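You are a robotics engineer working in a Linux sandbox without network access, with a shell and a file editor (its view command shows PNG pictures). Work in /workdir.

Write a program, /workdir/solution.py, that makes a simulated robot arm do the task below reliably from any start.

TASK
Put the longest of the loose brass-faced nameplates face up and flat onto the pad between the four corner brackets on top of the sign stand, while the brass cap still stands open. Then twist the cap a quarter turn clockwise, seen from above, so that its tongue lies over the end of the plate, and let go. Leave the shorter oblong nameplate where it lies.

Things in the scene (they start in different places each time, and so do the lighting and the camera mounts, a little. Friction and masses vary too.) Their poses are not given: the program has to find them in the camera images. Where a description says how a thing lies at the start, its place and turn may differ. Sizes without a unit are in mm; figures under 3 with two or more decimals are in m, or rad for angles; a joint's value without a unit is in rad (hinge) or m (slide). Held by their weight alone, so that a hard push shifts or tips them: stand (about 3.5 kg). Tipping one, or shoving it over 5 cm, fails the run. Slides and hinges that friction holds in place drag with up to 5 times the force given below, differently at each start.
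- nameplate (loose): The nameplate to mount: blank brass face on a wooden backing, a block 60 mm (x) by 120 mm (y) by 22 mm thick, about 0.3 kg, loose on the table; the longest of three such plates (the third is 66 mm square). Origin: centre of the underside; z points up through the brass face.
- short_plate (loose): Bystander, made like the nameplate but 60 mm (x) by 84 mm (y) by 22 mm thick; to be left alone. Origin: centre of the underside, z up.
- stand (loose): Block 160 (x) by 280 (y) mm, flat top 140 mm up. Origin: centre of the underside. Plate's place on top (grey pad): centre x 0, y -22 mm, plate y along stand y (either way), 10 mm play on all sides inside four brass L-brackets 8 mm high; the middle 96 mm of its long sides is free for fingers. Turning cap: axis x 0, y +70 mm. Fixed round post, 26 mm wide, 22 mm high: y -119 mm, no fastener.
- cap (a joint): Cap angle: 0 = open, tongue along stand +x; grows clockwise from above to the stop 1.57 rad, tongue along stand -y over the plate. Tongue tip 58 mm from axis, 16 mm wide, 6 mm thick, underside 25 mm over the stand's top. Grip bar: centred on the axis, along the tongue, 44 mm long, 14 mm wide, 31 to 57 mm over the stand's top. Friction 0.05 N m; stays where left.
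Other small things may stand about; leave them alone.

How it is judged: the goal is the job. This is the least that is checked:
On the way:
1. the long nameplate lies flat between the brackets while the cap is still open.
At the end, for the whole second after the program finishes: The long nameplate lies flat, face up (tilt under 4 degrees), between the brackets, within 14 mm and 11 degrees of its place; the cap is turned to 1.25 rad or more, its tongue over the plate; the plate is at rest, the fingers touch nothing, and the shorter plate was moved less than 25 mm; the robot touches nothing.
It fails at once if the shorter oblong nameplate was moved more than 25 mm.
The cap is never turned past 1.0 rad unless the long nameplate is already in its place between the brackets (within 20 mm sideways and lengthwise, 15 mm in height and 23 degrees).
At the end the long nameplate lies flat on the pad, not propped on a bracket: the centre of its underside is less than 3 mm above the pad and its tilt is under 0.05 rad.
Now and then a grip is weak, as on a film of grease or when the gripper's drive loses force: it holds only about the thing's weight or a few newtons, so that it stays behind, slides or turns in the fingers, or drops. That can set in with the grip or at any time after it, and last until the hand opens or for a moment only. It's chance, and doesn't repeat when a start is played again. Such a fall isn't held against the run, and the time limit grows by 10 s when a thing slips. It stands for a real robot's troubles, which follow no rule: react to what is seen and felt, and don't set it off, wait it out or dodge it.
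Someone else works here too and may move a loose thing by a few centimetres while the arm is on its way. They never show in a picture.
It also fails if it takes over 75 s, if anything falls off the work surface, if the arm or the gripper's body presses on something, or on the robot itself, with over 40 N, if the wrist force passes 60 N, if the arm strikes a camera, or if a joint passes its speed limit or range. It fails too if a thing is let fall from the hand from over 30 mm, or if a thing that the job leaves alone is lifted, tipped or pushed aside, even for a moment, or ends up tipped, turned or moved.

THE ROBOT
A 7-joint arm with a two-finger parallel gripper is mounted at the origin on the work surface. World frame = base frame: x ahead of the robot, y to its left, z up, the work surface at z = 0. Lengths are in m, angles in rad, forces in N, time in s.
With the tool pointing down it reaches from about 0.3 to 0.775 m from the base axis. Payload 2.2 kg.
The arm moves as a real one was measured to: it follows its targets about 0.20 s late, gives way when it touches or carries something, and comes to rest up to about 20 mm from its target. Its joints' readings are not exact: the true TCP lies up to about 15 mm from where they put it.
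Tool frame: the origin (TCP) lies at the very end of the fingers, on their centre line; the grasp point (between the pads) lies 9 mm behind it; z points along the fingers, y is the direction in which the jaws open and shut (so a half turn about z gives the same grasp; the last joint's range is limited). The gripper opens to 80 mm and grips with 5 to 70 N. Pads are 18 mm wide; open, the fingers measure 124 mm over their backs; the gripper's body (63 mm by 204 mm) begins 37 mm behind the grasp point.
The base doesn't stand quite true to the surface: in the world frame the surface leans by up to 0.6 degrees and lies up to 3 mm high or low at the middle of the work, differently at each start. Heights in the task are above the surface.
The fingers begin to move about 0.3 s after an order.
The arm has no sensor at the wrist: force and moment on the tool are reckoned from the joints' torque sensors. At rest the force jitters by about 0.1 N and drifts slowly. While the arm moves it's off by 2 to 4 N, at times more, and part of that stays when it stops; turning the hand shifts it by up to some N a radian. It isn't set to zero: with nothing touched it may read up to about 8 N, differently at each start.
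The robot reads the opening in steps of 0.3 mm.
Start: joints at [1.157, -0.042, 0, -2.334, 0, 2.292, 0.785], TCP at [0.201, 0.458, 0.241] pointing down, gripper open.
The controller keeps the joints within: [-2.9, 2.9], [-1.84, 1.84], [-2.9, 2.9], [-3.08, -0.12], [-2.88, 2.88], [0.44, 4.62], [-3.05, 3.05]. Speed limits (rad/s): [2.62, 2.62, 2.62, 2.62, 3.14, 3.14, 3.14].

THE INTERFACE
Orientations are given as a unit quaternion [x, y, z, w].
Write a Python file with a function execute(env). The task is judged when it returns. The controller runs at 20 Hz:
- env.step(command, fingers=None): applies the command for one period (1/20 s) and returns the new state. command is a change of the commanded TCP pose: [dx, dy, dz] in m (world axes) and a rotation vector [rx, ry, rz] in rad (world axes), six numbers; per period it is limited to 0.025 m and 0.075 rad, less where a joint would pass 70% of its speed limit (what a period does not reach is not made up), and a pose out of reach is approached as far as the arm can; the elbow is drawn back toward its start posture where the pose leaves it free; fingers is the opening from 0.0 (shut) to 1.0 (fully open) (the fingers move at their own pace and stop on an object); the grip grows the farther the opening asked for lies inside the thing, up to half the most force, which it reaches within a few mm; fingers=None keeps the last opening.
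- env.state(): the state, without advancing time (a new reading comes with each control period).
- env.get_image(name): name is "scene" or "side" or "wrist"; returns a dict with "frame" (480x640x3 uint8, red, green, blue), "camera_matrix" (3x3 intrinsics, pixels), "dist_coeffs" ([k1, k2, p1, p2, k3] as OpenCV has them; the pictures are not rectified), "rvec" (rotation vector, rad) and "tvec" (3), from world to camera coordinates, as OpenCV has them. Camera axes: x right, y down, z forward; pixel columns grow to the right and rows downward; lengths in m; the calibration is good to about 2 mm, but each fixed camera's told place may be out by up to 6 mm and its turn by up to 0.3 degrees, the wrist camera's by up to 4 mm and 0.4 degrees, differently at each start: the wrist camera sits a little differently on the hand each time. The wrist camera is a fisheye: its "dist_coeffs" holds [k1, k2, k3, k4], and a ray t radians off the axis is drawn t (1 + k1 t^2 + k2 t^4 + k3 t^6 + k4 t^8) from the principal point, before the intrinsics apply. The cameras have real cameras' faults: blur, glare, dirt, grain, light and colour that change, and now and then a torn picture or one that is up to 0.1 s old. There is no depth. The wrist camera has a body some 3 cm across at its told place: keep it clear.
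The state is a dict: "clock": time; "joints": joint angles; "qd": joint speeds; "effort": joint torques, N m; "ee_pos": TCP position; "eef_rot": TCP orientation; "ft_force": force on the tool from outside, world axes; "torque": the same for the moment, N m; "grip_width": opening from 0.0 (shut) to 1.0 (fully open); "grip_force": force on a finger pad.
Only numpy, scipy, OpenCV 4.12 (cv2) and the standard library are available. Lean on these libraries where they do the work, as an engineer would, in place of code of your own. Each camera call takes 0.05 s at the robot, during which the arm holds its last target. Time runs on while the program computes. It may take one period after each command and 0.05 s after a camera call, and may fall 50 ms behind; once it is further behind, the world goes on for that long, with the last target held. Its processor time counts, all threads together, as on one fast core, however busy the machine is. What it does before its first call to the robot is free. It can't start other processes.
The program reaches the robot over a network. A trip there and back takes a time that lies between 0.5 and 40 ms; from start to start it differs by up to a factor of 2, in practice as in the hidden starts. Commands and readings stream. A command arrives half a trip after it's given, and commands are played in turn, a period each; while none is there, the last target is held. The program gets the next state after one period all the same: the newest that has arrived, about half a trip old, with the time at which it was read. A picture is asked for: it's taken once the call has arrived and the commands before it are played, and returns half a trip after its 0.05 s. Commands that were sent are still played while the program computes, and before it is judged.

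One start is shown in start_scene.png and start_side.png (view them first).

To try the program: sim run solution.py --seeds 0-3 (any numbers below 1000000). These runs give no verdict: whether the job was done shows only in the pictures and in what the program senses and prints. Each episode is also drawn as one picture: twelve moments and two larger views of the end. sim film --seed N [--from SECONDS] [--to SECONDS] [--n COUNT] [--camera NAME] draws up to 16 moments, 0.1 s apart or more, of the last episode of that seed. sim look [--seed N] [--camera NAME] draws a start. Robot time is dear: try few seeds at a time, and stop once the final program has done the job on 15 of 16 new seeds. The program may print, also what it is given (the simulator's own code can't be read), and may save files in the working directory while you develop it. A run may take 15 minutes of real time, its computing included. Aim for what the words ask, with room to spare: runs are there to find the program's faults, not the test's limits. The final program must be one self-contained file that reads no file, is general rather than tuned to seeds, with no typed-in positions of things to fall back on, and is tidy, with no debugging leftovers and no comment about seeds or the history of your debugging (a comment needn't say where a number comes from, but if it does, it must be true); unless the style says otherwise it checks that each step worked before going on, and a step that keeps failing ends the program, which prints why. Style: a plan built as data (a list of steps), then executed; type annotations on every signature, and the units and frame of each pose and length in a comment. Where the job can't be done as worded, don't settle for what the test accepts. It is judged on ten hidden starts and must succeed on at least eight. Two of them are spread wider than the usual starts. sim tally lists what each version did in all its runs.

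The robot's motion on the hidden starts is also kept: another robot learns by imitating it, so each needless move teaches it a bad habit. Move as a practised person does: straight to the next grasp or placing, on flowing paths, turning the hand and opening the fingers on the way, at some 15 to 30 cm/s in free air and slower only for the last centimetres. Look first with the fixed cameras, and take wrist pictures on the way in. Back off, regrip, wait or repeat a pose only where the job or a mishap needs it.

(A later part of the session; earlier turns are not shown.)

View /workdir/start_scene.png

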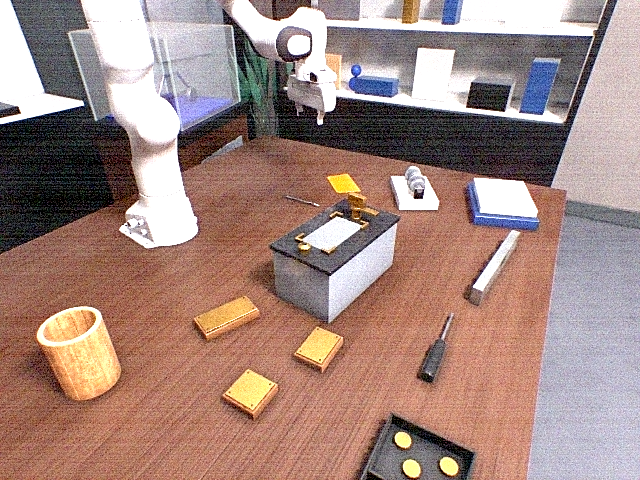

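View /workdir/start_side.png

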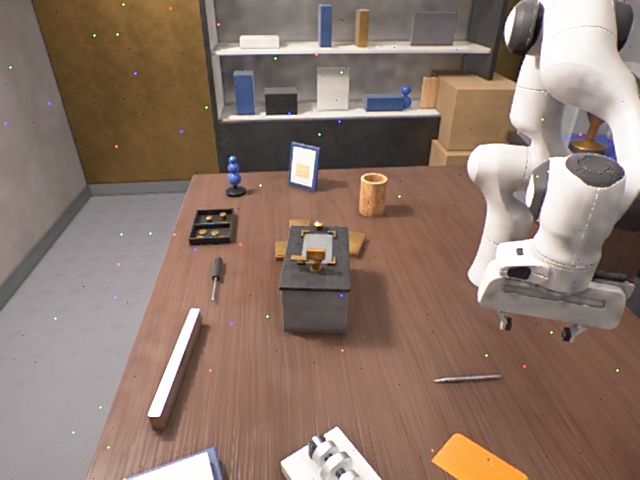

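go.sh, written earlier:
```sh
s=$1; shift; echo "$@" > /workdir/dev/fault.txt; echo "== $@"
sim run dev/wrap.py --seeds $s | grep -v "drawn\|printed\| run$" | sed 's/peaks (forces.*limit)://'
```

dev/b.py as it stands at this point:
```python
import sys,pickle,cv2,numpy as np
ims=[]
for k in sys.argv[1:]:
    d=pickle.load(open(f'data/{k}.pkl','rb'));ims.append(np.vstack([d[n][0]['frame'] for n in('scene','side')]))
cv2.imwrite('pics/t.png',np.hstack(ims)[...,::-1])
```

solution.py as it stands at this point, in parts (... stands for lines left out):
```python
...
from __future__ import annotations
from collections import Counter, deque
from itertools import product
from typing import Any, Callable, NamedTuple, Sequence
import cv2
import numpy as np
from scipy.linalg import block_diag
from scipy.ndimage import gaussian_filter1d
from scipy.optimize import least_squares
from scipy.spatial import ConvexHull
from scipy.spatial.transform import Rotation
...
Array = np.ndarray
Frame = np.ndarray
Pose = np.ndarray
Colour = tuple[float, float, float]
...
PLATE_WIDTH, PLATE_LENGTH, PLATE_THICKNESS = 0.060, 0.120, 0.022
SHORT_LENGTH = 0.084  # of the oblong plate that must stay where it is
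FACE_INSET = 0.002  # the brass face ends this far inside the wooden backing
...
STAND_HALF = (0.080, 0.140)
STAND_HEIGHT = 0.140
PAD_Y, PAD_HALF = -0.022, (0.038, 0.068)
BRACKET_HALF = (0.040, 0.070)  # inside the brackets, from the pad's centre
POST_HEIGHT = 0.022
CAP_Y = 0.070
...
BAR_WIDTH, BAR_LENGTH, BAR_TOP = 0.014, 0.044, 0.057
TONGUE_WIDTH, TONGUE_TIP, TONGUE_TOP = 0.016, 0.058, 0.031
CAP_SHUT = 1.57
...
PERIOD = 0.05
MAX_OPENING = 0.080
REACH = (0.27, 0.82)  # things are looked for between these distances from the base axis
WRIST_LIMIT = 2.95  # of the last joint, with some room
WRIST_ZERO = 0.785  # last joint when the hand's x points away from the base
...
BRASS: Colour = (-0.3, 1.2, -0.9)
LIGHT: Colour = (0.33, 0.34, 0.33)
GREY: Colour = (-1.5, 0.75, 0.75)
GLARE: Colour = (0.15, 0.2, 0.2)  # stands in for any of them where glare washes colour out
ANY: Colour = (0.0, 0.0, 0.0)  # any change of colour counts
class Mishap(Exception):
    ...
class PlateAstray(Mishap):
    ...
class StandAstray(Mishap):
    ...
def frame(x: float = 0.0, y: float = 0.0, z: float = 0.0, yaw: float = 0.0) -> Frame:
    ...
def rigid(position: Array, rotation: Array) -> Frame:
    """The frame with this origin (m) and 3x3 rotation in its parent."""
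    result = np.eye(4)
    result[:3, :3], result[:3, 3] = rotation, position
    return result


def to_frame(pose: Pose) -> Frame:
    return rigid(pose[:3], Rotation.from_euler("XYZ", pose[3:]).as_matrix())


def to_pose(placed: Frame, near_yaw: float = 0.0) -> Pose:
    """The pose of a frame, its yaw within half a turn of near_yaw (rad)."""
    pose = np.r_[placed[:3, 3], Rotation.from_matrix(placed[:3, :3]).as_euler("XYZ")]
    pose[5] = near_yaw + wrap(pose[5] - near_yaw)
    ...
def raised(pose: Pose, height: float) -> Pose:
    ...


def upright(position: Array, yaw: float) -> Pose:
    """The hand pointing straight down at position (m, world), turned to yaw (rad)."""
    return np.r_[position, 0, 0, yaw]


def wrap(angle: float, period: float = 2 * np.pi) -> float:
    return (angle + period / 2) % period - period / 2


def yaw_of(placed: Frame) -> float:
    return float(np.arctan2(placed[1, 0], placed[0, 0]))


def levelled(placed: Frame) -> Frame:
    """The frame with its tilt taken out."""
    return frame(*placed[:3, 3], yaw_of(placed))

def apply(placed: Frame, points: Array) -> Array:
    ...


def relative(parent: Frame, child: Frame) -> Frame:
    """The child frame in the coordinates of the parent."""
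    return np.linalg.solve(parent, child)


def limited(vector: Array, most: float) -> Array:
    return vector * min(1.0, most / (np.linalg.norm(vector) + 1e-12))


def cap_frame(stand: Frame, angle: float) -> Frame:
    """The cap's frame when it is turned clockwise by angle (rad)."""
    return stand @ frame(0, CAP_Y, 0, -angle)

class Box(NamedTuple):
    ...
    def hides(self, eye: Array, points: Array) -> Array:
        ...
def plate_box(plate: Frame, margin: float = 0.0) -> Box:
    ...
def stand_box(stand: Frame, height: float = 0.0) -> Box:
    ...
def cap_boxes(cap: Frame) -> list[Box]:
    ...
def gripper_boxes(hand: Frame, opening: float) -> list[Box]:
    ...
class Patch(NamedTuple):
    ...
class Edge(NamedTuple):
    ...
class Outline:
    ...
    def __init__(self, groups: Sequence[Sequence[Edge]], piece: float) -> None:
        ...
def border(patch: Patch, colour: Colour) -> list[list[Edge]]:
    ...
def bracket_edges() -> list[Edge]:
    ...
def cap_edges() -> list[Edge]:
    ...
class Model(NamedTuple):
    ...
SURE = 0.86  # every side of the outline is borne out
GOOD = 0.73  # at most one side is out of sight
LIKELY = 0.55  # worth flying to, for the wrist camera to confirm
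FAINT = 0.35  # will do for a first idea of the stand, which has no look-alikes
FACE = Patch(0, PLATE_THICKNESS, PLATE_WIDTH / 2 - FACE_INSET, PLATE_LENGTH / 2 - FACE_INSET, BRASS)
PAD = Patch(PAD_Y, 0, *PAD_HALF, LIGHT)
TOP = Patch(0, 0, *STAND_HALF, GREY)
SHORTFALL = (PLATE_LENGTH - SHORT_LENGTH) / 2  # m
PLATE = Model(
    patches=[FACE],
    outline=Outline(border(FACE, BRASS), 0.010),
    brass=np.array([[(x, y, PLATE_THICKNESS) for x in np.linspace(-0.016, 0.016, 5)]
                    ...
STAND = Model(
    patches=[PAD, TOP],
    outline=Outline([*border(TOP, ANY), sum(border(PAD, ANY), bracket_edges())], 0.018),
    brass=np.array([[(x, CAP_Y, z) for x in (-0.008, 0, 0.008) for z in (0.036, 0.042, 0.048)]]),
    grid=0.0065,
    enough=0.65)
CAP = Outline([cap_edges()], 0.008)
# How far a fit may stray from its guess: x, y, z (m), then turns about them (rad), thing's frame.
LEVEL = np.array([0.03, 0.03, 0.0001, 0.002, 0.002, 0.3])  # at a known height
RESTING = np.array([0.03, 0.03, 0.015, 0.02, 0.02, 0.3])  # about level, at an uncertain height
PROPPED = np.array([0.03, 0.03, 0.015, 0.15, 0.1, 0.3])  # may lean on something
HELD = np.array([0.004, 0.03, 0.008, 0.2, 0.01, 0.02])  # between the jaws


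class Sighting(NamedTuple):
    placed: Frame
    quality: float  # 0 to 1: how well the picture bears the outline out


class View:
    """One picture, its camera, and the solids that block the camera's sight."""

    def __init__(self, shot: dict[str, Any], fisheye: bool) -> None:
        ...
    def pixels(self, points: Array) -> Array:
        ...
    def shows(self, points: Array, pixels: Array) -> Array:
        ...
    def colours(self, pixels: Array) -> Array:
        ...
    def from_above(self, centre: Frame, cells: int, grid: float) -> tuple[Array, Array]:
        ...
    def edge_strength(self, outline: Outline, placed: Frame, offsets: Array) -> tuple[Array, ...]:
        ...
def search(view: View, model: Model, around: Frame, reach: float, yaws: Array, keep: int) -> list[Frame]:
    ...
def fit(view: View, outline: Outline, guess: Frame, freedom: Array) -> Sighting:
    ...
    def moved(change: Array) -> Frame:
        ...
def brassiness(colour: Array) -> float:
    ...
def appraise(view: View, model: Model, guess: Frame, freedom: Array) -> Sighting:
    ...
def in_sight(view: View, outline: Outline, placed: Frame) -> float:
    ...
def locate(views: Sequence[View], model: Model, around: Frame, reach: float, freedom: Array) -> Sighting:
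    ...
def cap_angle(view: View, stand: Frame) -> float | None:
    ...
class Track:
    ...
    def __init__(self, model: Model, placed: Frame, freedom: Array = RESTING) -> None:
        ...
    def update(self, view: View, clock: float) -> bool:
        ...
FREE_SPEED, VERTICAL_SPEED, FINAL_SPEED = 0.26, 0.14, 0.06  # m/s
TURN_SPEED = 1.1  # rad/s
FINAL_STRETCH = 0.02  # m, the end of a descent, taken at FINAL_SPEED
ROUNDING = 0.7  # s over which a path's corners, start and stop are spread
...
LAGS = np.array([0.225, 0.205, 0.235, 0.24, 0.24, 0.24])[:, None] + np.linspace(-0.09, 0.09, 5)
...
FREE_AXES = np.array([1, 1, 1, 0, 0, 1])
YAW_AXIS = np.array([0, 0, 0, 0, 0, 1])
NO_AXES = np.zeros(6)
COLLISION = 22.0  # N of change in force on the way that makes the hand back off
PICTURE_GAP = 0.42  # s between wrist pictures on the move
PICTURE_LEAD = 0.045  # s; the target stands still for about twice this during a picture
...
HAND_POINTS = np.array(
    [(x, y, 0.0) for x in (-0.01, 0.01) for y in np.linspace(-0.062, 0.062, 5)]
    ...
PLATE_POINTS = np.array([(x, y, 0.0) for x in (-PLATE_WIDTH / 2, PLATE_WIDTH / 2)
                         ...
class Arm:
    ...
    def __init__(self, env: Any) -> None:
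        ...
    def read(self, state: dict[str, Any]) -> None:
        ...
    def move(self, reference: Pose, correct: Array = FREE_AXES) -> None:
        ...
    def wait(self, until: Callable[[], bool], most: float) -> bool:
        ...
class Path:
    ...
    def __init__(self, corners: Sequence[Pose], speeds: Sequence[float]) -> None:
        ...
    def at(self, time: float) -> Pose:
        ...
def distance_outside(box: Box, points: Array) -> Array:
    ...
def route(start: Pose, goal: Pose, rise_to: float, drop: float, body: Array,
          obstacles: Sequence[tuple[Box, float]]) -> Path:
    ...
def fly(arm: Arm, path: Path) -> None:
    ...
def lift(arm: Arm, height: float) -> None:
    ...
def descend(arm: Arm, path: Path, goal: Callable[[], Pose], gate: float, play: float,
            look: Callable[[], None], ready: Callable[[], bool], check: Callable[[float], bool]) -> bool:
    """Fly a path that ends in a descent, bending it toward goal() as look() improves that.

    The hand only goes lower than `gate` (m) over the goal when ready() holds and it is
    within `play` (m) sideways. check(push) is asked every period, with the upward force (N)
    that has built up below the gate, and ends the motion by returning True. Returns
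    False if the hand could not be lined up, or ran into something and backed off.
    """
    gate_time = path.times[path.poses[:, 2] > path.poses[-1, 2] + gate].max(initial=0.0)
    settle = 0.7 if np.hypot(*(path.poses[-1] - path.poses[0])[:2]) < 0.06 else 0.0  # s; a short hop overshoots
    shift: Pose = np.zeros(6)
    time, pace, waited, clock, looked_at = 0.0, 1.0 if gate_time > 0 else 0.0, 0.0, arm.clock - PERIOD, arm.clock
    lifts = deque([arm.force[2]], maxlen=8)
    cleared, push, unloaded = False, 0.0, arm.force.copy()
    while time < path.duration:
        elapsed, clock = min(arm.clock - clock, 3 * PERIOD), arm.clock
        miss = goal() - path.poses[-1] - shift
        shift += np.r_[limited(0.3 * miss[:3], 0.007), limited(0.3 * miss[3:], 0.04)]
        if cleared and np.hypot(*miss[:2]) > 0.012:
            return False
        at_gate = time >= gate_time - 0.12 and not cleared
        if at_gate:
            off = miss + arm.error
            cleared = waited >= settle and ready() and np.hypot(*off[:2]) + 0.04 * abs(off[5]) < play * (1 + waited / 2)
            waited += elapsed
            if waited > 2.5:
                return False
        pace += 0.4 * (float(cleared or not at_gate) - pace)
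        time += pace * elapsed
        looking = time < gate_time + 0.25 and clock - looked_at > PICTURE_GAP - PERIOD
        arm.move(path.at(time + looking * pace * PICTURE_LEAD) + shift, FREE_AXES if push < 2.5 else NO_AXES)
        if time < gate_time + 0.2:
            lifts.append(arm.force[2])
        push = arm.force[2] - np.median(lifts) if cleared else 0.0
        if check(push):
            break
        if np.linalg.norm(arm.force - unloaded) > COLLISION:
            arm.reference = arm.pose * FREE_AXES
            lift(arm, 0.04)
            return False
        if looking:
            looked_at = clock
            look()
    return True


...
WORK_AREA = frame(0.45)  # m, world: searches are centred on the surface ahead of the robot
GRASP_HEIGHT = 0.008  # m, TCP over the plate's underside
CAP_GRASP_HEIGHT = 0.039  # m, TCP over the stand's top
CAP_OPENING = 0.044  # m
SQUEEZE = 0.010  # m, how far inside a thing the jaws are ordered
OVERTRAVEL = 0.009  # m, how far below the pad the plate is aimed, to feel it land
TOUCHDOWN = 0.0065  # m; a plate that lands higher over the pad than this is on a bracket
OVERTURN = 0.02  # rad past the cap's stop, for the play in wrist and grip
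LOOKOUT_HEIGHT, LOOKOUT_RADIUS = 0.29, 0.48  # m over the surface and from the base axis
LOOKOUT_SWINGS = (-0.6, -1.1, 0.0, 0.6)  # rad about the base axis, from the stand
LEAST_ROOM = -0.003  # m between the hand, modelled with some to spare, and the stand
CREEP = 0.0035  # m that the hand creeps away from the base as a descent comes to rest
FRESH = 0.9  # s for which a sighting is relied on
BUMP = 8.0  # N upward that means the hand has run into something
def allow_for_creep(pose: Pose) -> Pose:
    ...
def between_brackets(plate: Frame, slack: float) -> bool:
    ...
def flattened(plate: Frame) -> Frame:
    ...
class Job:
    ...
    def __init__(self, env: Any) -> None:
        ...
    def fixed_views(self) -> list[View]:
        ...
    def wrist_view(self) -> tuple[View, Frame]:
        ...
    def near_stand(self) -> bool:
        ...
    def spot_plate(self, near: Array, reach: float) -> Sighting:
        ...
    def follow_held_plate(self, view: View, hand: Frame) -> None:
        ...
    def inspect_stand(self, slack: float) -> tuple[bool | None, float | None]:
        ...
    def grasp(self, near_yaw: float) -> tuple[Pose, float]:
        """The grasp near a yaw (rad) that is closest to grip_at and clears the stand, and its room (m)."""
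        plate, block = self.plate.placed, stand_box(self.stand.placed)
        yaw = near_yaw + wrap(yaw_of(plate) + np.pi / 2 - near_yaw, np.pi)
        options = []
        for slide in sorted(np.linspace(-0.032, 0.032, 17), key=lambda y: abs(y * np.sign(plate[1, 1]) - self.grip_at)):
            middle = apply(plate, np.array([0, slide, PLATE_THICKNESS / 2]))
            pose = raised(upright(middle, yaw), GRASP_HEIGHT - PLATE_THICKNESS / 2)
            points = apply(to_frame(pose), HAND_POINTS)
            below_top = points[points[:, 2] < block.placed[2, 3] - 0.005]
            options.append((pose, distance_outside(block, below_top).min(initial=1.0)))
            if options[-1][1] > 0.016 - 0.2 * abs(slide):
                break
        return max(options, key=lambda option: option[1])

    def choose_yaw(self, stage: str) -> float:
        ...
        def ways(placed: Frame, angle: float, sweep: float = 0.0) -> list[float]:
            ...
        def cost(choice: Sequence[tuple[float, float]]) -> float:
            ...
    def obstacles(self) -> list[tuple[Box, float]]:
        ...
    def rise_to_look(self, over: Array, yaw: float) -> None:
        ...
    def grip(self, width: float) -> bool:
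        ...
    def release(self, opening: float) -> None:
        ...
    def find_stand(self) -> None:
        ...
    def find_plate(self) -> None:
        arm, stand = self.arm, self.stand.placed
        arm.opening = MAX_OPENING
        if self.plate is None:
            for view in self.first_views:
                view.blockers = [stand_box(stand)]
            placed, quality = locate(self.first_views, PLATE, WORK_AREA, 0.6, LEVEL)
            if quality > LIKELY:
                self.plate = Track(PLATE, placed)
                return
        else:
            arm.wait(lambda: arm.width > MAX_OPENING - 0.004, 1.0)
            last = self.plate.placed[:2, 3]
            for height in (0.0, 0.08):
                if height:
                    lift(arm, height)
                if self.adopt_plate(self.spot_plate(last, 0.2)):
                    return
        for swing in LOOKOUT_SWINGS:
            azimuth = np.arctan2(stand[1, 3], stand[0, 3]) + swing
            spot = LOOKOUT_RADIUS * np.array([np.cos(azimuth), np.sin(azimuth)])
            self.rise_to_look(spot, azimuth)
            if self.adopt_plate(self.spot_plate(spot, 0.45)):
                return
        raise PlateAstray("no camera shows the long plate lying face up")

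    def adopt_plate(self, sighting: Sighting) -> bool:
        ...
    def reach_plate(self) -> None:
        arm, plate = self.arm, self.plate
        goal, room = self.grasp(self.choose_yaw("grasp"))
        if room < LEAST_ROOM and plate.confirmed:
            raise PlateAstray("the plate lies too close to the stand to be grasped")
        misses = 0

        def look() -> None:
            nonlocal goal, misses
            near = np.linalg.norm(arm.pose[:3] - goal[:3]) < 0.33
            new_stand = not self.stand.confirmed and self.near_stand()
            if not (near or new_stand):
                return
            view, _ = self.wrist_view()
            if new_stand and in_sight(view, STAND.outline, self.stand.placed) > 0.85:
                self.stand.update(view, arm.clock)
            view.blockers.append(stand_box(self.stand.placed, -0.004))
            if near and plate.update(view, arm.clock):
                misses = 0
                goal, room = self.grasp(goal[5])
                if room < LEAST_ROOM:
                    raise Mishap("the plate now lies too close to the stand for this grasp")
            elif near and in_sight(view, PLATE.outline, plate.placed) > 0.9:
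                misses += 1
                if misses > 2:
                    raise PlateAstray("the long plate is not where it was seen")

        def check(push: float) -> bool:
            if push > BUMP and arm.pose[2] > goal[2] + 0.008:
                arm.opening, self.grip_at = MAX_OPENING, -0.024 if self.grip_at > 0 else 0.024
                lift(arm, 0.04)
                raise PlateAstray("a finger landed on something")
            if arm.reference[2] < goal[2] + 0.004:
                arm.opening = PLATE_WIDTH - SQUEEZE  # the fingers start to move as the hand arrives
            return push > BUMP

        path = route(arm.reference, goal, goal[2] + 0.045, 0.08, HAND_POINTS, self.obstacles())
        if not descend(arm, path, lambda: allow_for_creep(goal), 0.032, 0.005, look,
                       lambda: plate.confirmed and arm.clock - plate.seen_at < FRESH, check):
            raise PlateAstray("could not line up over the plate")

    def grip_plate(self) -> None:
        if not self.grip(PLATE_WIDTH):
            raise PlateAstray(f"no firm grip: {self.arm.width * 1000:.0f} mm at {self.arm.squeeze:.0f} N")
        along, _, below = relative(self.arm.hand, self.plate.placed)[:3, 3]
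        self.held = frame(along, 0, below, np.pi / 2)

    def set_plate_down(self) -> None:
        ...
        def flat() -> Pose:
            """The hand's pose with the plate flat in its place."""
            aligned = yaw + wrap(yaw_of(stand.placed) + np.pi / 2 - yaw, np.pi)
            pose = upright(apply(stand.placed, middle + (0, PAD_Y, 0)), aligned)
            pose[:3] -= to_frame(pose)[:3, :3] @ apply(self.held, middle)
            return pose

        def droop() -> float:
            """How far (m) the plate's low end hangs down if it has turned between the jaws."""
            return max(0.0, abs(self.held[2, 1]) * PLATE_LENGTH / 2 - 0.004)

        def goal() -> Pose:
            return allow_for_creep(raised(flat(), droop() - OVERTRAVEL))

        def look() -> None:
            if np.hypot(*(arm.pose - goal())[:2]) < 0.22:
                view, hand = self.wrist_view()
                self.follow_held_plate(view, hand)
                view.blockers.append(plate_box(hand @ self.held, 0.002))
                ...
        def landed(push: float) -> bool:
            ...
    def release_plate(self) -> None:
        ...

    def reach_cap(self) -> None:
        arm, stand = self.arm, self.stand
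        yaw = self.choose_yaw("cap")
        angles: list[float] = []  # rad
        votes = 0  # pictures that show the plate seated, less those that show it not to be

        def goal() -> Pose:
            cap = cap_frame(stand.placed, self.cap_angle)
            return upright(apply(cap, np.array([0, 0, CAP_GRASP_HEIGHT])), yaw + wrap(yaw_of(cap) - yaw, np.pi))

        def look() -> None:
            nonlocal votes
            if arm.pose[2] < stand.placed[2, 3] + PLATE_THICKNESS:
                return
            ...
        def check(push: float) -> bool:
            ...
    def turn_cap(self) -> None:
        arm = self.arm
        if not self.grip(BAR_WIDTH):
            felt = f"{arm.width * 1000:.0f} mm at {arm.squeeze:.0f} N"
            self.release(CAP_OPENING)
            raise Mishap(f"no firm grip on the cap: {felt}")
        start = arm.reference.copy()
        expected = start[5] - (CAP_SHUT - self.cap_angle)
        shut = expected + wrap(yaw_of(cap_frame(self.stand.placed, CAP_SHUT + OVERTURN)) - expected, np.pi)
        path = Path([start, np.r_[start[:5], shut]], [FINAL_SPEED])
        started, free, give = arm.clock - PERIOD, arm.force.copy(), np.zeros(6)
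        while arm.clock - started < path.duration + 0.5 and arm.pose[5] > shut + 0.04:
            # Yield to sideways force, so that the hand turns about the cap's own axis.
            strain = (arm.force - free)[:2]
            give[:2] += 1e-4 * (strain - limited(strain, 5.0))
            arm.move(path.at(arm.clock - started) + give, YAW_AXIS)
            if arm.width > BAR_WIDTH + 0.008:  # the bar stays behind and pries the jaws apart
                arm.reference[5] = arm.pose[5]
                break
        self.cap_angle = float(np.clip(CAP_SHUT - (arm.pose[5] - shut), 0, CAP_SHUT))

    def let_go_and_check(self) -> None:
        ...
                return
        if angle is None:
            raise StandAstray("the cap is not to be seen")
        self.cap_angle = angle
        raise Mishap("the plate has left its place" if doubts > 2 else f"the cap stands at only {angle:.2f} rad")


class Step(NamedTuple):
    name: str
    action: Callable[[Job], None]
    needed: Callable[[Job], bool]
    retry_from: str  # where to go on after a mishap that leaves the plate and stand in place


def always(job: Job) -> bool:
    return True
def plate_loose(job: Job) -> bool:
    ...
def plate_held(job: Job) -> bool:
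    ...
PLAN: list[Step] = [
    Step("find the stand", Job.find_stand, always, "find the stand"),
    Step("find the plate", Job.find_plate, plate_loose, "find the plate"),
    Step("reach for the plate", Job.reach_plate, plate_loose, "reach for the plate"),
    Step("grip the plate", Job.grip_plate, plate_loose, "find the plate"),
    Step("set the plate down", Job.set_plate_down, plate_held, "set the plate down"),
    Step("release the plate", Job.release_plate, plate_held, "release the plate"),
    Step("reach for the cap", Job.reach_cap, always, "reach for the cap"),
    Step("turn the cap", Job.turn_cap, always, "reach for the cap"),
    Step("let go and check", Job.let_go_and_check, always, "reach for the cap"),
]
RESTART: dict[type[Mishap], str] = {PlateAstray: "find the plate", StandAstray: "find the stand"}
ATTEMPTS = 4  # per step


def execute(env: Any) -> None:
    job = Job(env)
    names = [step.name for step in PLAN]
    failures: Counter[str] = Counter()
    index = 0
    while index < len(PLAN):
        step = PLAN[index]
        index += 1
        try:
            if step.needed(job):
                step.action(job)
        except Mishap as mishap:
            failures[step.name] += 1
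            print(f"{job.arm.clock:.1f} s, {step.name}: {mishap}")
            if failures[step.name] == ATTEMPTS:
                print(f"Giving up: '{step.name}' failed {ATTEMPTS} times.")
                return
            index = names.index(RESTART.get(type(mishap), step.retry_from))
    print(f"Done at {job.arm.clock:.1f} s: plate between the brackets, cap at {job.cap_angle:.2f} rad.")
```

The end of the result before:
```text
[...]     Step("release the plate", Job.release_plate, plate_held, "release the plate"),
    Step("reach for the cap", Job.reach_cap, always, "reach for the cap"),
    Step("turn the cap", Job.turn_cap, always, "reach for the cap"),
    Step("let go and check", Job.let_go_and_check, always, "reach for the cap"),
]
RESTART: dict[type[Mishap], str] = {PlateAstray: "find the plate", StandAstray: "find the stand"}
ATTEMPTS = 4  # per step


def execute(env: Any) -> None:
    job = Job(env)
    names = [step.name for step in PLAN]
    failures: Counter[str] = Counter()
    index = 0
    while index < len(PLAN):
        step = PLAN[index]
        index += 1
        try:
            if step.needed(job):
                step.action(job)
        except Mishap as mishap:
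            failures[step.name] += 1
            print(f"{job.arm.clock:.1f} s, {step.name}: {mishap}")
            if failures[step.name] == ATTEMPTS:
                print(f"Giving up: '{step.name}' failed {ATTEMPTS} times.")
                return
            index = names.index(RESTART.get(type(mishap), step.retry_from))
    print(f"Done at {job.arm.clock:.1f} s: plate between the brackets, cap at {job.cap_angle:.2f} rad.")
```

```bash
cd /workdir && python3 - <<'E'
s=open('solution.py').read()
def rep(a,b,n=1):
    global s
    assert s.count(a)==n,(a,s.count(a))
    s=s.replace(a,b)
for f,d in dict(
 find_stand="Locate the stand with the fixed cameras or, failing that or after a mishap, with the wrist camera.",
 find_plate="Locate the long plate with the fixed cameras or, failing that or after a mishap, with the wrist camera.",
 reach_plate="Fly to the plate and bring the fingers down beside it, tracking it on the way in.",
 grip_plate="Close on the plate and note how it sits in the hand.",
 set_plate_down="Carry the plate over the pad and lower it until it is felt to land.",
 release_plate="Open the jaws and note where the plate was left.",
 reach_cap="Bring the fingers down beside the grip bar, once the plate is seen between the brackets.",
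 turn_cap="Grip the bar and twist it clockwise to the stop.",
 let_go_and_check="Let go, rise clear, and see that the tongue lies over the plate.").items():
    rep(f'    def {f}(self) -> None:\n',f'    def {f}(self) -> None:\n        """{d}"""\n')
rep('''        def goal() -> Pose:
            return allow''','''        def goal() -> Pose:
            """Where the descent is aimed (m, rad; world)."""
            return allow''')
rep('''        def goal() -> Pose:
            cap =''','''        def goal() -> Pose:
            """The hand's pose (m, rad; world) for gripping the bar."""
            cap =''')
rep('''"""The hand's pose with the plate flat in its place."""''','''"""The hand's pose (m, rad; world) with the plate flat in its place."""''')
rep('''            last = self.plate.placed[:2, 3]
            for height in (0.0, 0.08):''','''            last = self.plate.placed[:2, 3]  # m, world
            for height in (0.0, 0.08):  # m up''')
rep('''self.grasp(self.choose_yaw("grasp"))''','''self.grasp(self.choose_yaw("grasp"))  # m, rad, world; m''')
rep('''self.plate.placed)[:3, 3]
        self.held''','''self.plate.placed)[:3, 3]  # m, hand frame
        self.held''')
rep('''        start = arm.reference.copy()
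        expected = start[5] - (CAP_SHUT - self.cap_angle)
''','''        start = arm.reference.copy()  # m, rad, world
        expected = start[5] - (CAP_SHUT - self.cap_angle)  # rad, the hand's yaw with the cap shut
''')
rep('''    shift: Pose = np.zeros(6)
''','''    shift: Pose = np.zeros(6)  # m, rad, world: how far the path has been bent
''')
rep('''        if at_gate:
            off = miss + arm.error
            cleared = waited >= settle and ready() and np.hypot(*off[:2]) + 0.04 * abs(off[5]) < play * (1 + waited / 2)
''','''        if at_gate:
            off = miss + arm.error
            lined_up = np.hypot(*off[:2]) + 0.04 * abs(off[5]) < play * (1 + waited / 2)
            cleared = lined_up and waited >= settle and ready()
''')
rep('''        for slide in sorted(np.linspace(-0.032, 0.032, 17), key=lambda y: abs(y * np.sign(plate[1, 1]) - self.grip_at)):
''','''        slides = np.linspace(-0.032, 0.032, 17)  # m along the plate's y
        for slide in sorted(slides, key=lambda y: abs(y * np.sign(plate[1, 1]) - self.grip_at)):
''')
rep('''def to_frame(pose: Pose) -> Frame:
''','''def to_frame(pose: Pose) -> Frame:
    """The frame of a pose (m, rad), in the same parent."""
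''')
rep('''def wrap(angle: float, period: float = 2 * np.pi) -> float:
''','''def wrap(angle: float, period: float = 2 * np.pi) -> float:
    """The angle (rad) brought within half a period (rad) of zero."""
''')
rep('''def yaw_of(placed: Frame) -> float:
''','''def yaw_of(placed: Frame) -> float:
    """A frame's turn (rad) about its parent's z."""
''')
rep('''def limited(vector: Array, most: float) -> Array:
''','''def limited(vector: Array, most: float) -> Array:
    """The vector, shortened to `most` (in its own unit) if it is longer."""
''')
rep('''class Sighting(NamedTuple):
    placed: Frame
''','''class Sighting(NamedTuple):
    placed: Frame  # m, world
''')
rep('''class Step(NamedTuple):
''','''class Step(NamedTuple):
    """One entry of the plan. Its action raises a Mishap if it did not work."""
''')
rep('''def execute(env: Any) -> None:
''','''def execute(env: Any) -> None:
    """Run the plan, going back to the fitting step after each mishap."""
''')
open('solution.py','w').write(s)
E
awk 'length>120{print FILENAME": "FNR}' solution.py; md5sum solution.py
cat > dev/ends.py <<'E'
import sys,glob,os,cv2,numpy as np
o=[]
for s in range(int(sys.argv[1]),int(sys.argv[2])+1):
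    f=cv2.imread(max(glob.glob(f'pics/film_*_{s}.png'),key=os.path.getmtime))
    t=np.vstack([np.hstack([f[:225,:300],f[450:675,900:]]),f[675:,:600]]);cv2.putText(t,str(s),(500,260),0,1,(0,255,0),2);o.append(t)
cv2.imwrite('pics/t.png',np.vstack([np.hstack(o[i:i+4]) for i in range(0,len(o),4)]))
E
sim run solution.py --seeds 100-103 | grep -v "drawn\|printed" | sed 's/peaks (forces.*limit)://'; python3 dev/ends.py 100 103
```

View /workdir/pics/t.png

```text
c70a7d371884cf69c9242711b165ee5e  solution.py
seed 100: ran (16.92 s, 0.16 s of it while the program computed)
   {'wrist_N': 10.08, 'joint_speed': 0.47}
    Done at 15.4 s: plate between the brackets, cap at 1.56 rad.
seed 101: ran (17.58 s, 0.17 s of it while the program computed)
   {'wrist_N': 5.78, 'joint_speed': 0.5}
    Done at 16.2 s: plate between the brackets, cap at 1.57 rad.
seed 102: ran (16.31 s, 0.19 s of it while the program computed)
   {'wrist_N': 15.16, 'joint_speed': 0.48}; upsets: ['nameplate was moved 26 mm at 3.0 s']
    Done at 14.9 s: plate between the brackets, cap at 1.57 rad.
seed 103: ran (16.73 s, 0.26 s of it while the program computed)
   {'wrist_N': 7.25, 'joint_speed': 0.64}; upsets: ['nameplate was moved 18 mm at 2.9 s']
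    Done at 15.3 s: plate between the brackets, cap at 1.57 rad.
4 run
```

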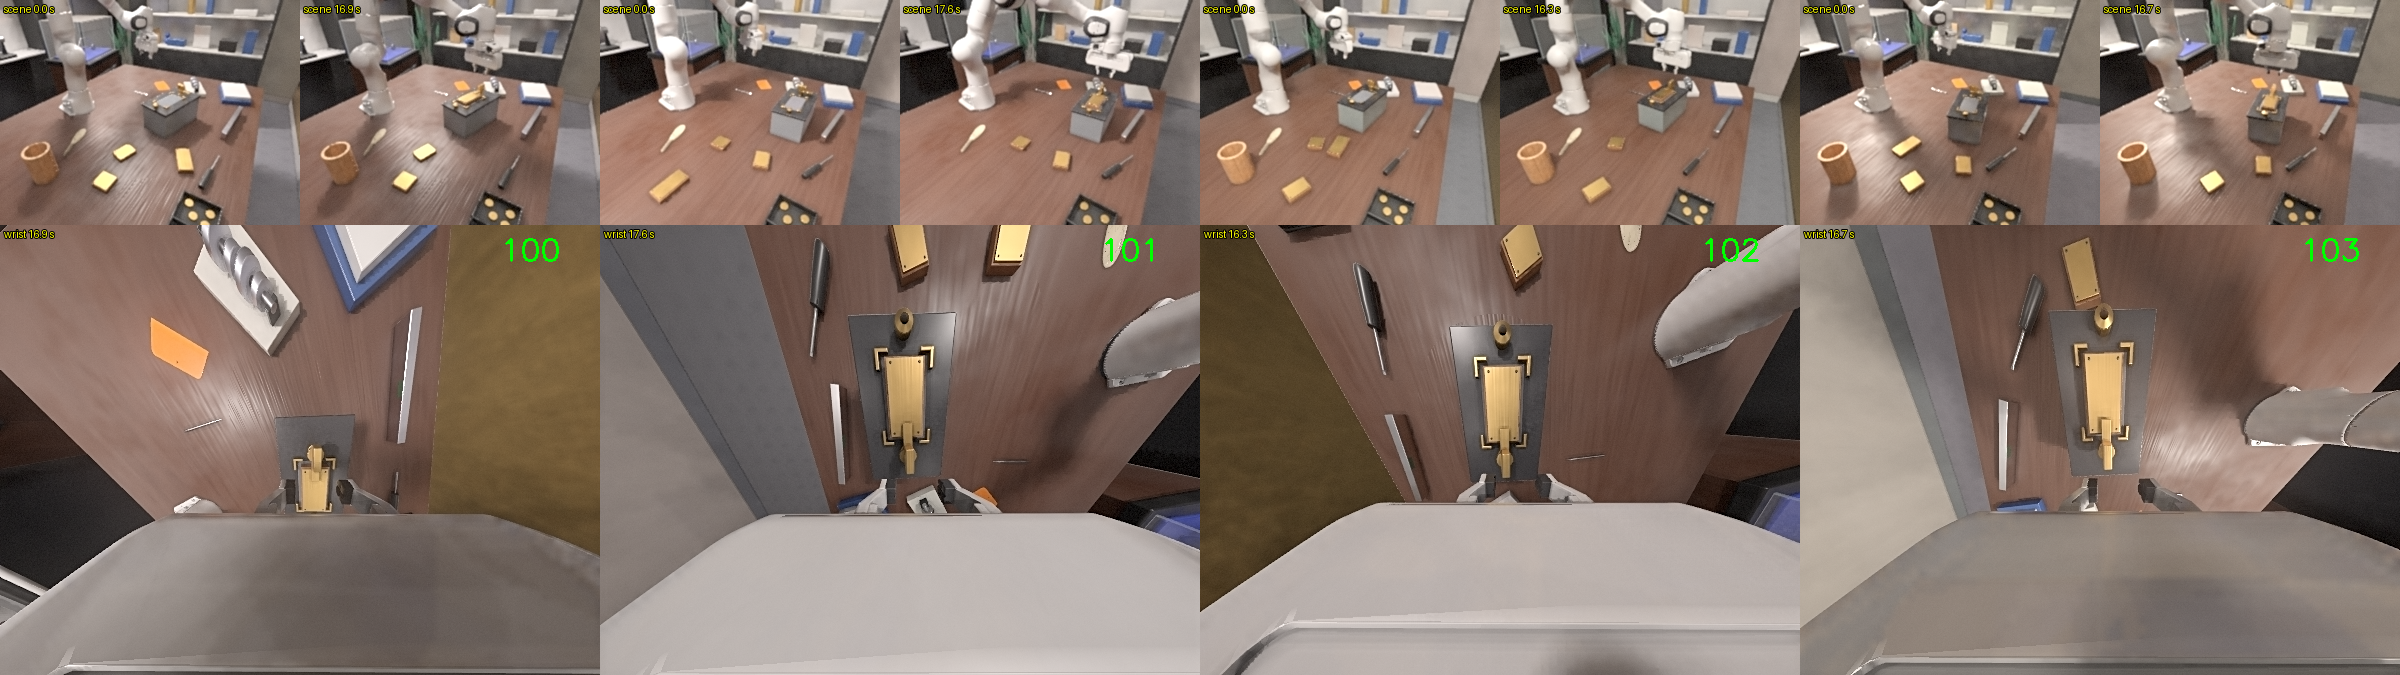

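```bash
cd /workdir && sim run solution.py --seeds 104-107 | grep -v "drawn\|printed" | sed 's/peaks (forces.*limit)://'; python3 dev/ends.py 104 107
```

View /workdir/pics/t.png

```text
seed 104: ran (15.68 s, 0.27 s of it while the program computed)
   {'wrist_N': 9.51, 'joint_speed': 0.41}
    Done at 14.3 s: plate between the brackets, cap at 1.56 rad.
seed 105: ran (17.52 s, 0.23 s of it while the program computed)
   {'wrist_N': 11.96, 'joint_speed': 0.48}; upsets: ['nameplate was moved 29 mm at 3.8 s']
    Done at 16.1 s: plate between the brackets, cap at 1.56 rad.
seed 106: ran (17.26 s, 0.2 s of it while the program computed)
   {'wrist_N': 9.58, 'joint_speed': 0.49}
    Done at 15.9 s: plate between the brackets, cap at 1.55 rad.
seed 107: ran (25.55 s, 0.25 s of it while the program computed)
   {'wrist_N': 9.9, 'joint_speed': 0.54}
    13.1 s, turn the cap: no firm grip on the cap: 29 mm at 35 N
    16.7 s, turn the cap: no firm grip on the cap: 30 mm at 35 N
    19.7 s, turn the cap: no firm grip on the cap: 30 mm at 35 N
    Done at 24.1 s: plate between the brackets, cap at 1.57 rad.
4 run
```

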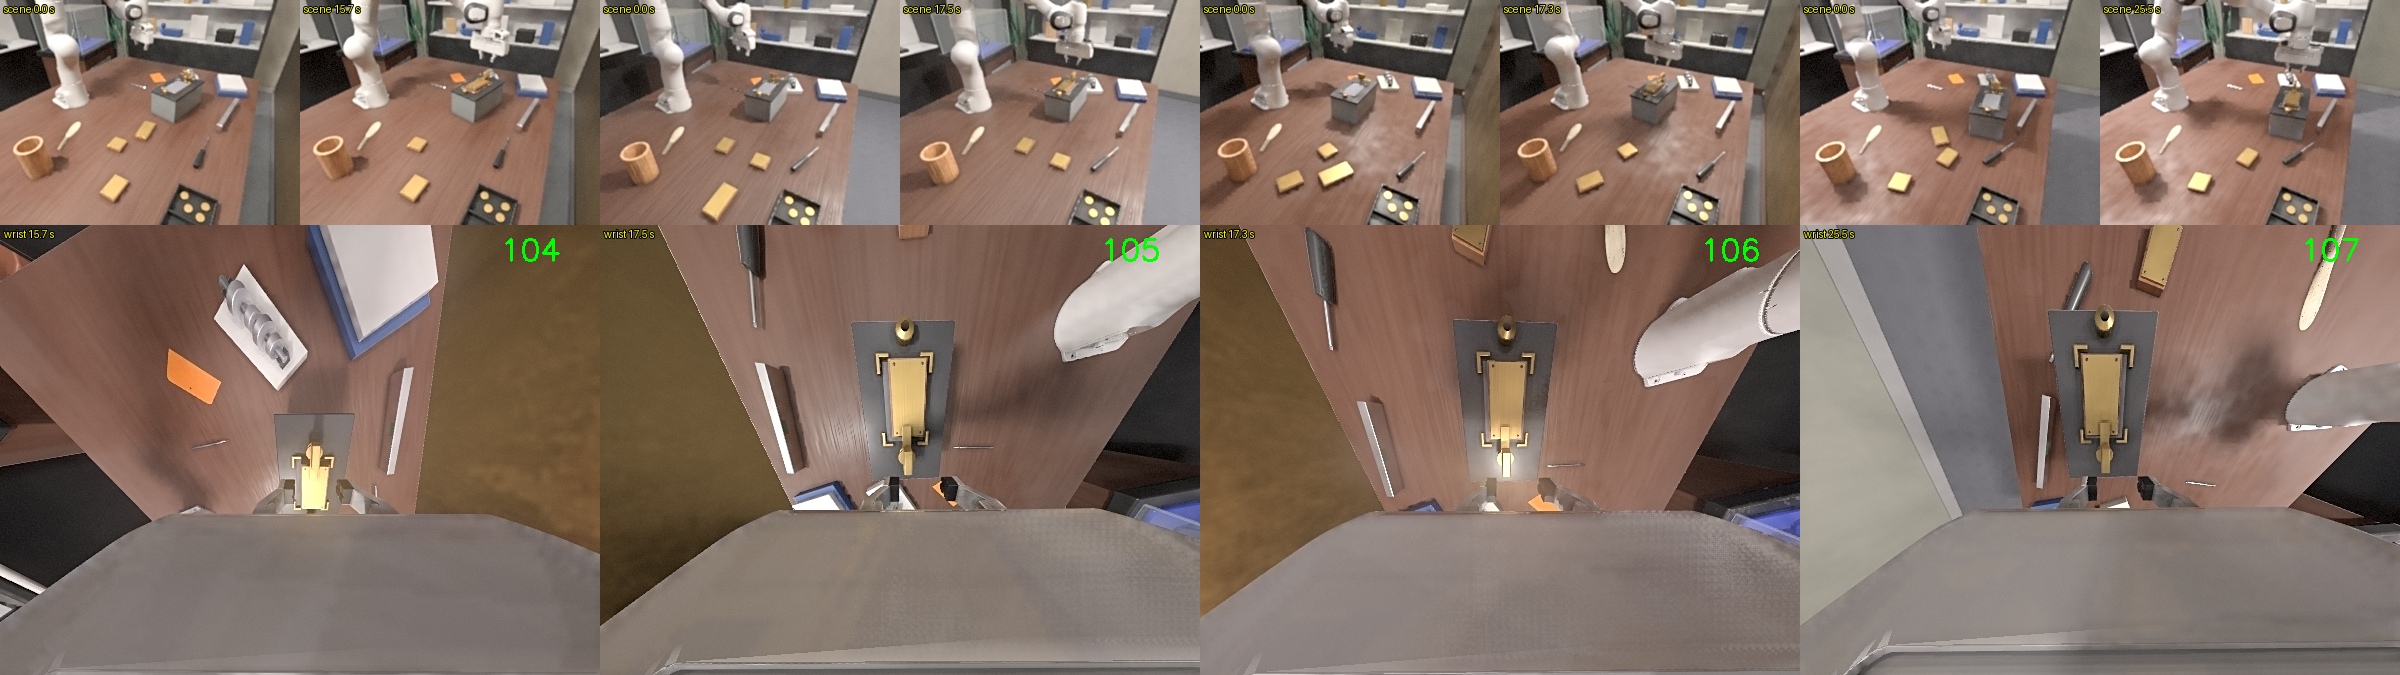

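```bash
cd /workdir && sh dev/go.sh 107 | tee /tmp/o; k=$(grep -o "log [0-9]*" /tmp/o | cut -d' ' -f2); python3 dev/show.py $k 7 17 4 | cut -c1-150
```

```text
== 
seed 107: ran (30.33 s, 0.28 s of it while the program computed)
   {'wrist_N': 10.05, 'joint_speed': 0.54}
    13.2 s, turn the cap: no firm grip on the cap: 30 mm at 35 N
    16.1 s, turn the cap: no firm grip on the cap: 30 mm at 35 N
    19.6 s, turn the cap: no firm grip on the cap: 30 mm at 35 N
    22.2 s, reach for the cap: could not line up over the cap
    Done at 28.9 s: plate between the brackets, cap at 1.56 rad.
    rel [ 2.9 -6.8 -0.7] last [ 3.6 -0.6 -0.7]
    err [ 2.1 -1.1  0.3] worst2.5 slow2 [ 6.3  1.2 -0.2] worst6.4 slow0 [ 0.3 -0.6  5.7] worst0.8 slow106
    log 4473265 0.0 0.0 0.0 4.4 4.8 7.8 8.2 11.6 13.2 14.5 16.1 18.0 19.6 22.2 23.1 25.3 27.6
7.14 set the plat [648.2  82.4 221.5  -0.5  -0.1 103.4] v=0.20 e[-4.3 -1.3 -3.4  0.7] b[-20.2   4.3   0.7] F[-0.8  2.3 -0.9] Mz=0.44 w=59.4 g=35
7.19    plate q=0.81[ 664.0   93.1  210.1   -2.7   -0.6 -168.9]
7.19    stand q=0.84[676.5 122.7 138.9   0.7  -2.0   7.0]
7.44 set the plat [674.8 103.8 187.0  -0.9   0.8  98.1] v=0.13 e[ 2.3  2.4 -4.2  0.4] b[-18.6   6.2  -2.2] F[ 0.5  1.7 -2.4] Mz=0.29 w=59.4 g=35
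7.59    plate q=0.81[ 679.0  102.0  159.6   -3.3    1.0 -172.5]
7.59    stand q=0.79[674.7 122.6 140.0  -0.0  -1.8   7.5]
7.74 set the plat [677.2 101.3 152.0  -1.3   1.4  96.9] v=0.12 e[ 4.6  2.4 -5.5 -0.0] b[-16.2   7.5  -5.6] F[ 0.5  2.1 -1.1] Mz=0.55 w=59.4 g=35
7.79 release the plate
7.94 release the  [678.4 100.8 147.6  -1.1   1.2  96.8] v=0.01 e[ 7.6  0.8  4.8 -0.3] b[-13.6   7.7  -4.9] F[-0.0  0.9  4.4] Mz=0.60 w=59.4 g=35
8.14 release the  [678.8 101.1 147.4  -0.9   1.1  96.8] v=0.00 e[ 8.1  0.8  8.4 -0.5] b[-13.6   7.7  -4.9] F[0.4 0.6 2.7] Mz=0.32 w=59.6 g=10
8.19 reach for the cap
8.34 reach for th [677.7 101.3 147.7  -0.7   1.1  96.7] v=0.01 e[ 7.0  0.9  8.6 -0.5] b[-10.0   8.1  -0.5] F[-2.3  0.8  3.8] Mz=0.21 w=75.8 g=1
8.54 reach for th [677.6 102.2 148.0  -0.5   1.1  96.8] v=0.00 e[ 6.9  1.8  2.0 -0.5] b[-6.8  9.1  0.3] F[0.9 0.8 0.9] Mz=0.29 w=79.8 g=0
8.74 reach for th [679.2 103.1 157.6  -0.2   0.5  95.9] v=0.09 e[ 7.9  1.8 -6.3 -0.4] b[-2.7 10.1 -3.5] F[ 0.3  0.7 -0.4] Mz=0.21 w=80.1 g=0
8.94 reach for th [678.0 106.5 184.3   0.1  -0.0  90.6] v=0.14 e[ 8.6 -0.7 -4.8 -0.6] b[ 1.9  9.8 -6.2] F[0.2 2.1 2.2] Mz=0.46 w=80.1 g=0
9.04    stand q=0.83[675.8 122.2 141.8  -0.1  -1.5   7.7]
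9.04    cap 0.0603365058502803
9.04    plate q=0.82[ 682.1  100.2  142.0   -0.1   -1.5 -173.0]
9.23 reach for th [669.2 126.5 210.2   0.3  -0.1  75.9] v=0.11 e[ 1.6 -0.6  4.3  0.4] b[ 3.7  8.7 -3.7] F[-0.1  1.7  1.8] Mz=0.14 w=80.1 g=0
9.43 reach for th [665.3 138.0 214.3  -0.1  -0.1  66.2] v=0.05 e[-2.2  2.7  2.0  3.0] b[ 2.3 10.8 -2.6] F[0.2 0.8 1.0] Mz=0.15 w=80.1 g=0
9.43    stand q=0.83[675.3 121.2 141.4   0.9  -2.5   7.6]
9.43    cap 0.050497530225594923
9.43    plate q=0.95[ 682.4   99.7  141.4    0.8   -2.5 -172.7]
9.72 reach for th [660.9 153.1 218.6  -0.5  -0.1  48.4] v=0.04 e[-5.6 -1.3 -3.9  6.6] b[-1.0  9.5 -5.1] F[-0.2  1.0  0.6] Mz=0.02 w=64.4 g=0
9.82    stand q=0.95[674.9 121.3 142.3   0.6  -3.0   7.5]
9.82    cap 0.05621826020356581
9.82    plate q=0.82[ 681.6   99.1  142.4    0.6   -3.1 -173.2]
10.02 reach for th [659.3 170.9 227.8  -0.4  -0.1  28.0] v=0.08 e[-4.5 -3.5 -0.0  5.4] b[-3.8  7.8 -5.8] F[-0.4  1.0  2.5] Mz=-0.21 w=44.4 g=0
10.22 reach for th [657.5 181.6 229.7  -0.3  -0.1  16.5] v=0.05 e[-4.8 -0.8  3.9  4.9] b[-6.5  7.7 -3.5] F[-0.4 -0.3  2.0] Mz=-0.05 w=43.9 g=0
10.22    stand q=0.93[670.2 122.2 140.8  -0.1  -2.3   4.9]
10.22    cap 0.06973542759107998
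10.22    plate q=0.97[ 675.6   99.0  141.1   -0.2   -2.4 -175.7]
10.52 reach for th [654.9 188.8 215.7  -0.7   0.9   5.6] v=0.04 e[-6.8 -0.2  4.0  1.0] b[-10.8   7.4  -0.6] F[-1.9  0.3  1.4] Mz=-0.45 w=43.9 g=0
10.62    stand q=0.88[672.9 120.6 142.3   0.1  -2.3   8.2]
10.62    cap 0.061792797857722445
10.62    plate q=0.97[ 679.7   98.2  142.5    0.0   -2.4 -173.1]
10.82 reach for th [660.2 190.5 210.2  -0.9   0.8   2.3] v=0.02 e[-2.9 -0.3  0.8 -0.4] b[-12.9   7.1  -0.4] F[-2.2  1.0  2.3] Mz=-0.62 w=43.9 g=0
11.02 reach for th [661.3 191.0 209.5  -0.8   0.8   2.2] v=0.00 e[-0.3  0.7  0.2 -0.8] b[-13.0   7.5  -0.3] F[-1.9  0.3  1.8] Mz=-0.44 w=43.9 g=0
11.02    stand q=0.91[671.7 127.1 136.9  -4.0  -2.5   8.0]
11.02    cap 0.28684268459793444
11.02    plate q=0.96[ 678.6   94.8  139.4   -3.5   -2.4 -172.1]
11.31 reach for th [661.7 192.2 197.7  -0.6   1.1   2.4] v=0.06 e[ 1.9  1.7  3.0 -2.0] b[-11.9   8.7   1.6] F[-2.1 -0.1  1.4] Mz=-0.37 w=43.9 g=0
11.51 reach for th [661.9 196.4 181.5  -0.4   1.2   3.2] v=0.09 e[ 2.9  1.4  1.3 -1.2] b[-10.3   9.3   2.2] F[-1.8  0.2  3.0] Mz=-0.34 w=43.9 g=0
11.56 turn the cap
11.71 turn the cap [661.6 196.6 172.8  -0.6   1.3   3.8] v=0.04 e[ 2.3  2.2 -2.3 -0.6] b[-9.7  9.9  1.9] F[-4.8 -2.0  4.3] Mz=-0.58 w=37.2 g=2
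11.91 turn the cap [662.2 193.6 172.5  -0.6   1.3   3.8] v=0.00 e[ 3.2 -2.8 -1.7 -0.4] b[-9.7  9.9  1.9] F[-4.7 -1.3  4.8] Mz=-0.60 w=30.4 g=35
12.11 turn the cap [662.2 193.6 172.4  -0.6   1.3   4.0] v=0.00 e[ 3.2 -2.8 -1.7 -0.3] b[-9.7  9.9  1.9] F[-4.3 -1.0  4.7] Mz=-0.78 w=30.4 g=35
12.31 turn the cap [662.1 193.6 172.4  -0.6   1.4   4.2] v=0.00 e[ 3.2 -2.8 -1.8 -0.1] b[-9.7  9.9  1.9] F[-3.5 -0.4  4.5] Mz=-0.81 w=30.4 g=35
12.51 turn the cap [662.1 193.6 172.4  -0.5   1.4   4.3] v=0.00 e[ 3.2 -2.8 -1.8  0.0] b[-9.7  9.9  1.9] F[-3.6 -0.8  4.4] Mz=-0.75 w=30.4 g=35
12.71 turn the cap [662.1 193.6 172.4  -0.5   1.4   4.4] v=0.00 e[ 3.2 -2.8 -1.8  0.2] b[-9.7  9.9  1.9] F[-3.5 -0.8  4.4] Mz=-0.69 w=30.4 g=35
12.91 turn the cap [662.1 193.6 172.4  -0.5   1.4   4.6] v=0.00 e[ 3.2 -2.8 -1.8  0.3] b[-9.7  9.9  1.9] F[-2.7 -1.0  4.4] Mz=-0.57 w=30.4 g=35
13.11 turn the cap [662.1 193.6 172.4  -0.5   1.4   4.7] v=0.00 e[ 3.2 -2.8 -1.8  0.4] b[-9.7  9.9  1.9] F[-3.2 -0.8  4.4] Mz=-0.69 w=30.4 g=21
13.16 reach for the cap
13.31 reach for th [661.9 196.5 172.3  -0.2   1.3   4.9] v=0.02 e[ 3.1 -0.8 -1.8  0.6] b[-8.1  9.3  1.0] F[-1.6  1.2  1.4] Mz=-0.53 w=43.2 g=0
13.51 reach for th [661.5 198.1 172.3  -0.1   1.3   5.0] v=0.00 e[ 2.6  1.5 -1.9  0.8] b[-7.0 10.4  0.1] F[-1.8  1.0  2.3] Mz=-0.49 w=43.9 g=0
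13.61    stand q=0.63[672.2 123.7 136.9  -0.6  -7.3   8.2]
13.61    stand q=0.84[671.6 123.8 141.0  -2.1  -2.1   8.2]
13.61    cap 0.18908207728526671
13.61    plate q=0.96[ 678.3   96.8  142.1   -1.5   -2.1 -172.6]
13.80 reach for th [661.6 196.9 171.7  -0.1   1.3   4.8] v=0.01 e[ 2.7  0.7 -2.3  0.6] b[-5.5 11.0 -1.1] F[-1.2  0.6  2.4] Mz=-0.33 w=43.9 g=0
14.00 reach for th [661.7 196.4 171.8  -0.1   1.3   1.9] v=0.00 e[ 2.7  0.4 -2.7 -0.1] b[-4.0 11.2 -2.6] F[-1.7  1.0  0.8] Mz=-0.49 w=43.9 g=0
14.00    stand q=0.94[671.2 126.0 139.1  -3.0  -3.5   8.1]
14.00    cap None
14.00    plate q=0.95[ 678.4   96.0  141.1   -2.2   -3.4 -172.5]
14.29 reach for th [661.3 193.6 173.0  -0.2   1.3  -1.1] v=0.03 e[ 1.9 -0.2 -2.1  0.7] b[-2.8 11.5 -3.9] F[-1.8  1.5  0.7] Mz=-0.58 w=30.2 g=35
14.49 reach for th [661.3 193.7 173.0  -0.2   1.1  -1.9] v=0.00 e[ 2.6 -3.0 -0.7  0.4] b[-1.6  9.5 -4.2] F[-1.1  0.1  1.4] Mz=-0.52 w=30.2 g=35
14.54 turn the cap
14.69 turn the cap [661.2 193.9 173.0  -0.2   1.0  -2.4] v=0.00 e[ 3.0 -3.7  0.5  0.1] b[-0.8  8.6 -4.1] F[ 0.5 -0.0  1.4] Mz=-0.53 w=30.2 g=35
14.89 turn the cap [661.2 193.9 173.0  -0.3   0.8  -2.5] v=0.00 e[ 3.1 -3.8  0.7 -0.0] b[-0.8  8.6 -4.1] F[0.9 0.1 1.5] Mz=-0.59 w=30.2 g=35
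15.09 turn the cap [661.2 193.9 173.0  -0.4   0.8  -2.6] v=0.00 e[ 3.1 -3.8  0.7 -0.1] b[-0.8  8.6 -4.1] F[ 0.8 -0.2  1.4] Mz=-0.58 w=30.2 g=35
15.29 turn the cap [661.2 193.9 173.0  -0.4   0.8  -2.6] v=0.00 e[ 3.1 -3.8  0.7 -0.1] b[-0.8  8.6 -4.1] F[ 1.2 -0.4  1.2] Mz=-0.56 w=30.2 g=35
15.49 turn the cap [661.2 193.9 173.0  -0.4   0.8  -2.6] v=0.00 e[ 3.1 -3.8  0.7 -0.1] b[-0.8  8.6 -4.1] F[ 1.1 -0.2  1.3] Mz=-0.57 w=30.2 g=35
15.69 turn the cap [661.2 193.9 173.0  -0.4   0.8  -2.6] v=0.00 e[ 3.1 -3.8  0.7 -0.1] b[-0.8  8.6 -4.1] F[ 1.0 -0.3  1.2] Mz=-0.55 w=30.2 g=35
15.89 turn the cap [661.2 193.9 173.0  -0.4   0.8  -2.6] v=0.00 e[ 3.1 -3.8  0.7 -0.1] b[-0.8  8.6 -4.1] F[1.3 0.0 1.4] Mz=-0.57 w=30.2 g=35
16.09 turn the cap [661.2 193.9 173.0  -0.4   0.8  -2.6] v=0.00 e[ 3.1 -3.8  0.7 -0.1] b[-0.8  8.6 -4.1] F[1.1 0.2 1.4] Mz=-0.59 w=30.4 g=21
16.14 reach for the cap
16.29 reach for th [658.3 198.8 172.1  -0.2   1.0  -2.7] v=0.04 e[ 1.1 -0.6  0.1 -0.2] b[ 0.0  8.0 -4.0] F[-1.5  1.0  2.1] Mz=-0.35 w=43.2 g=0
16.49 reach for th [657.0 200.2 171.9  -0.2   1.1  -2.7] v=0.00 e[-0.9  2.4 -0.3 -0.2] b[-0.9  9.9 -4.3] F[-2.2  0.9  1.3] Mz=-0.64 w=43.9 g=0
16.59    stand q=0.95[671.3 125.6 139.7  -2.8  -3.3   8.1]
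16.59    cap None
16.59    plate q=0.96[ 678.3   96.4  141.5   -1.9   -3.1 -172.7]
16.79 reach for th [657.1 199.2 172.3  -0.1   1.1  -2.8] v=0.00 e[-1.2  1.7 -0.0 -0.3] b[-1.6 11.0 -4.3] F[-1.9  1.3  0.8] Mz=-0.60 w=43.9 g=0
16.99 reach for th [657.3 198.3 172.4  -0.1   1.1  -2.9] v=0.00 e[-1.0  1.0 -0.0 -0.3] b[-2.1 11.5 -4.3] F[-1.7  1.8  1.1] Mz=-0.66 w=43.9 g=0
16.99    stand q=0.94[671.2 126.3 139.1  -3.2  -3.5   8.1]
16.99    cap None
16.99    plate q=0.96[ 678.3   96.2  141.2   -2.1   -3.3 -172.7]
```

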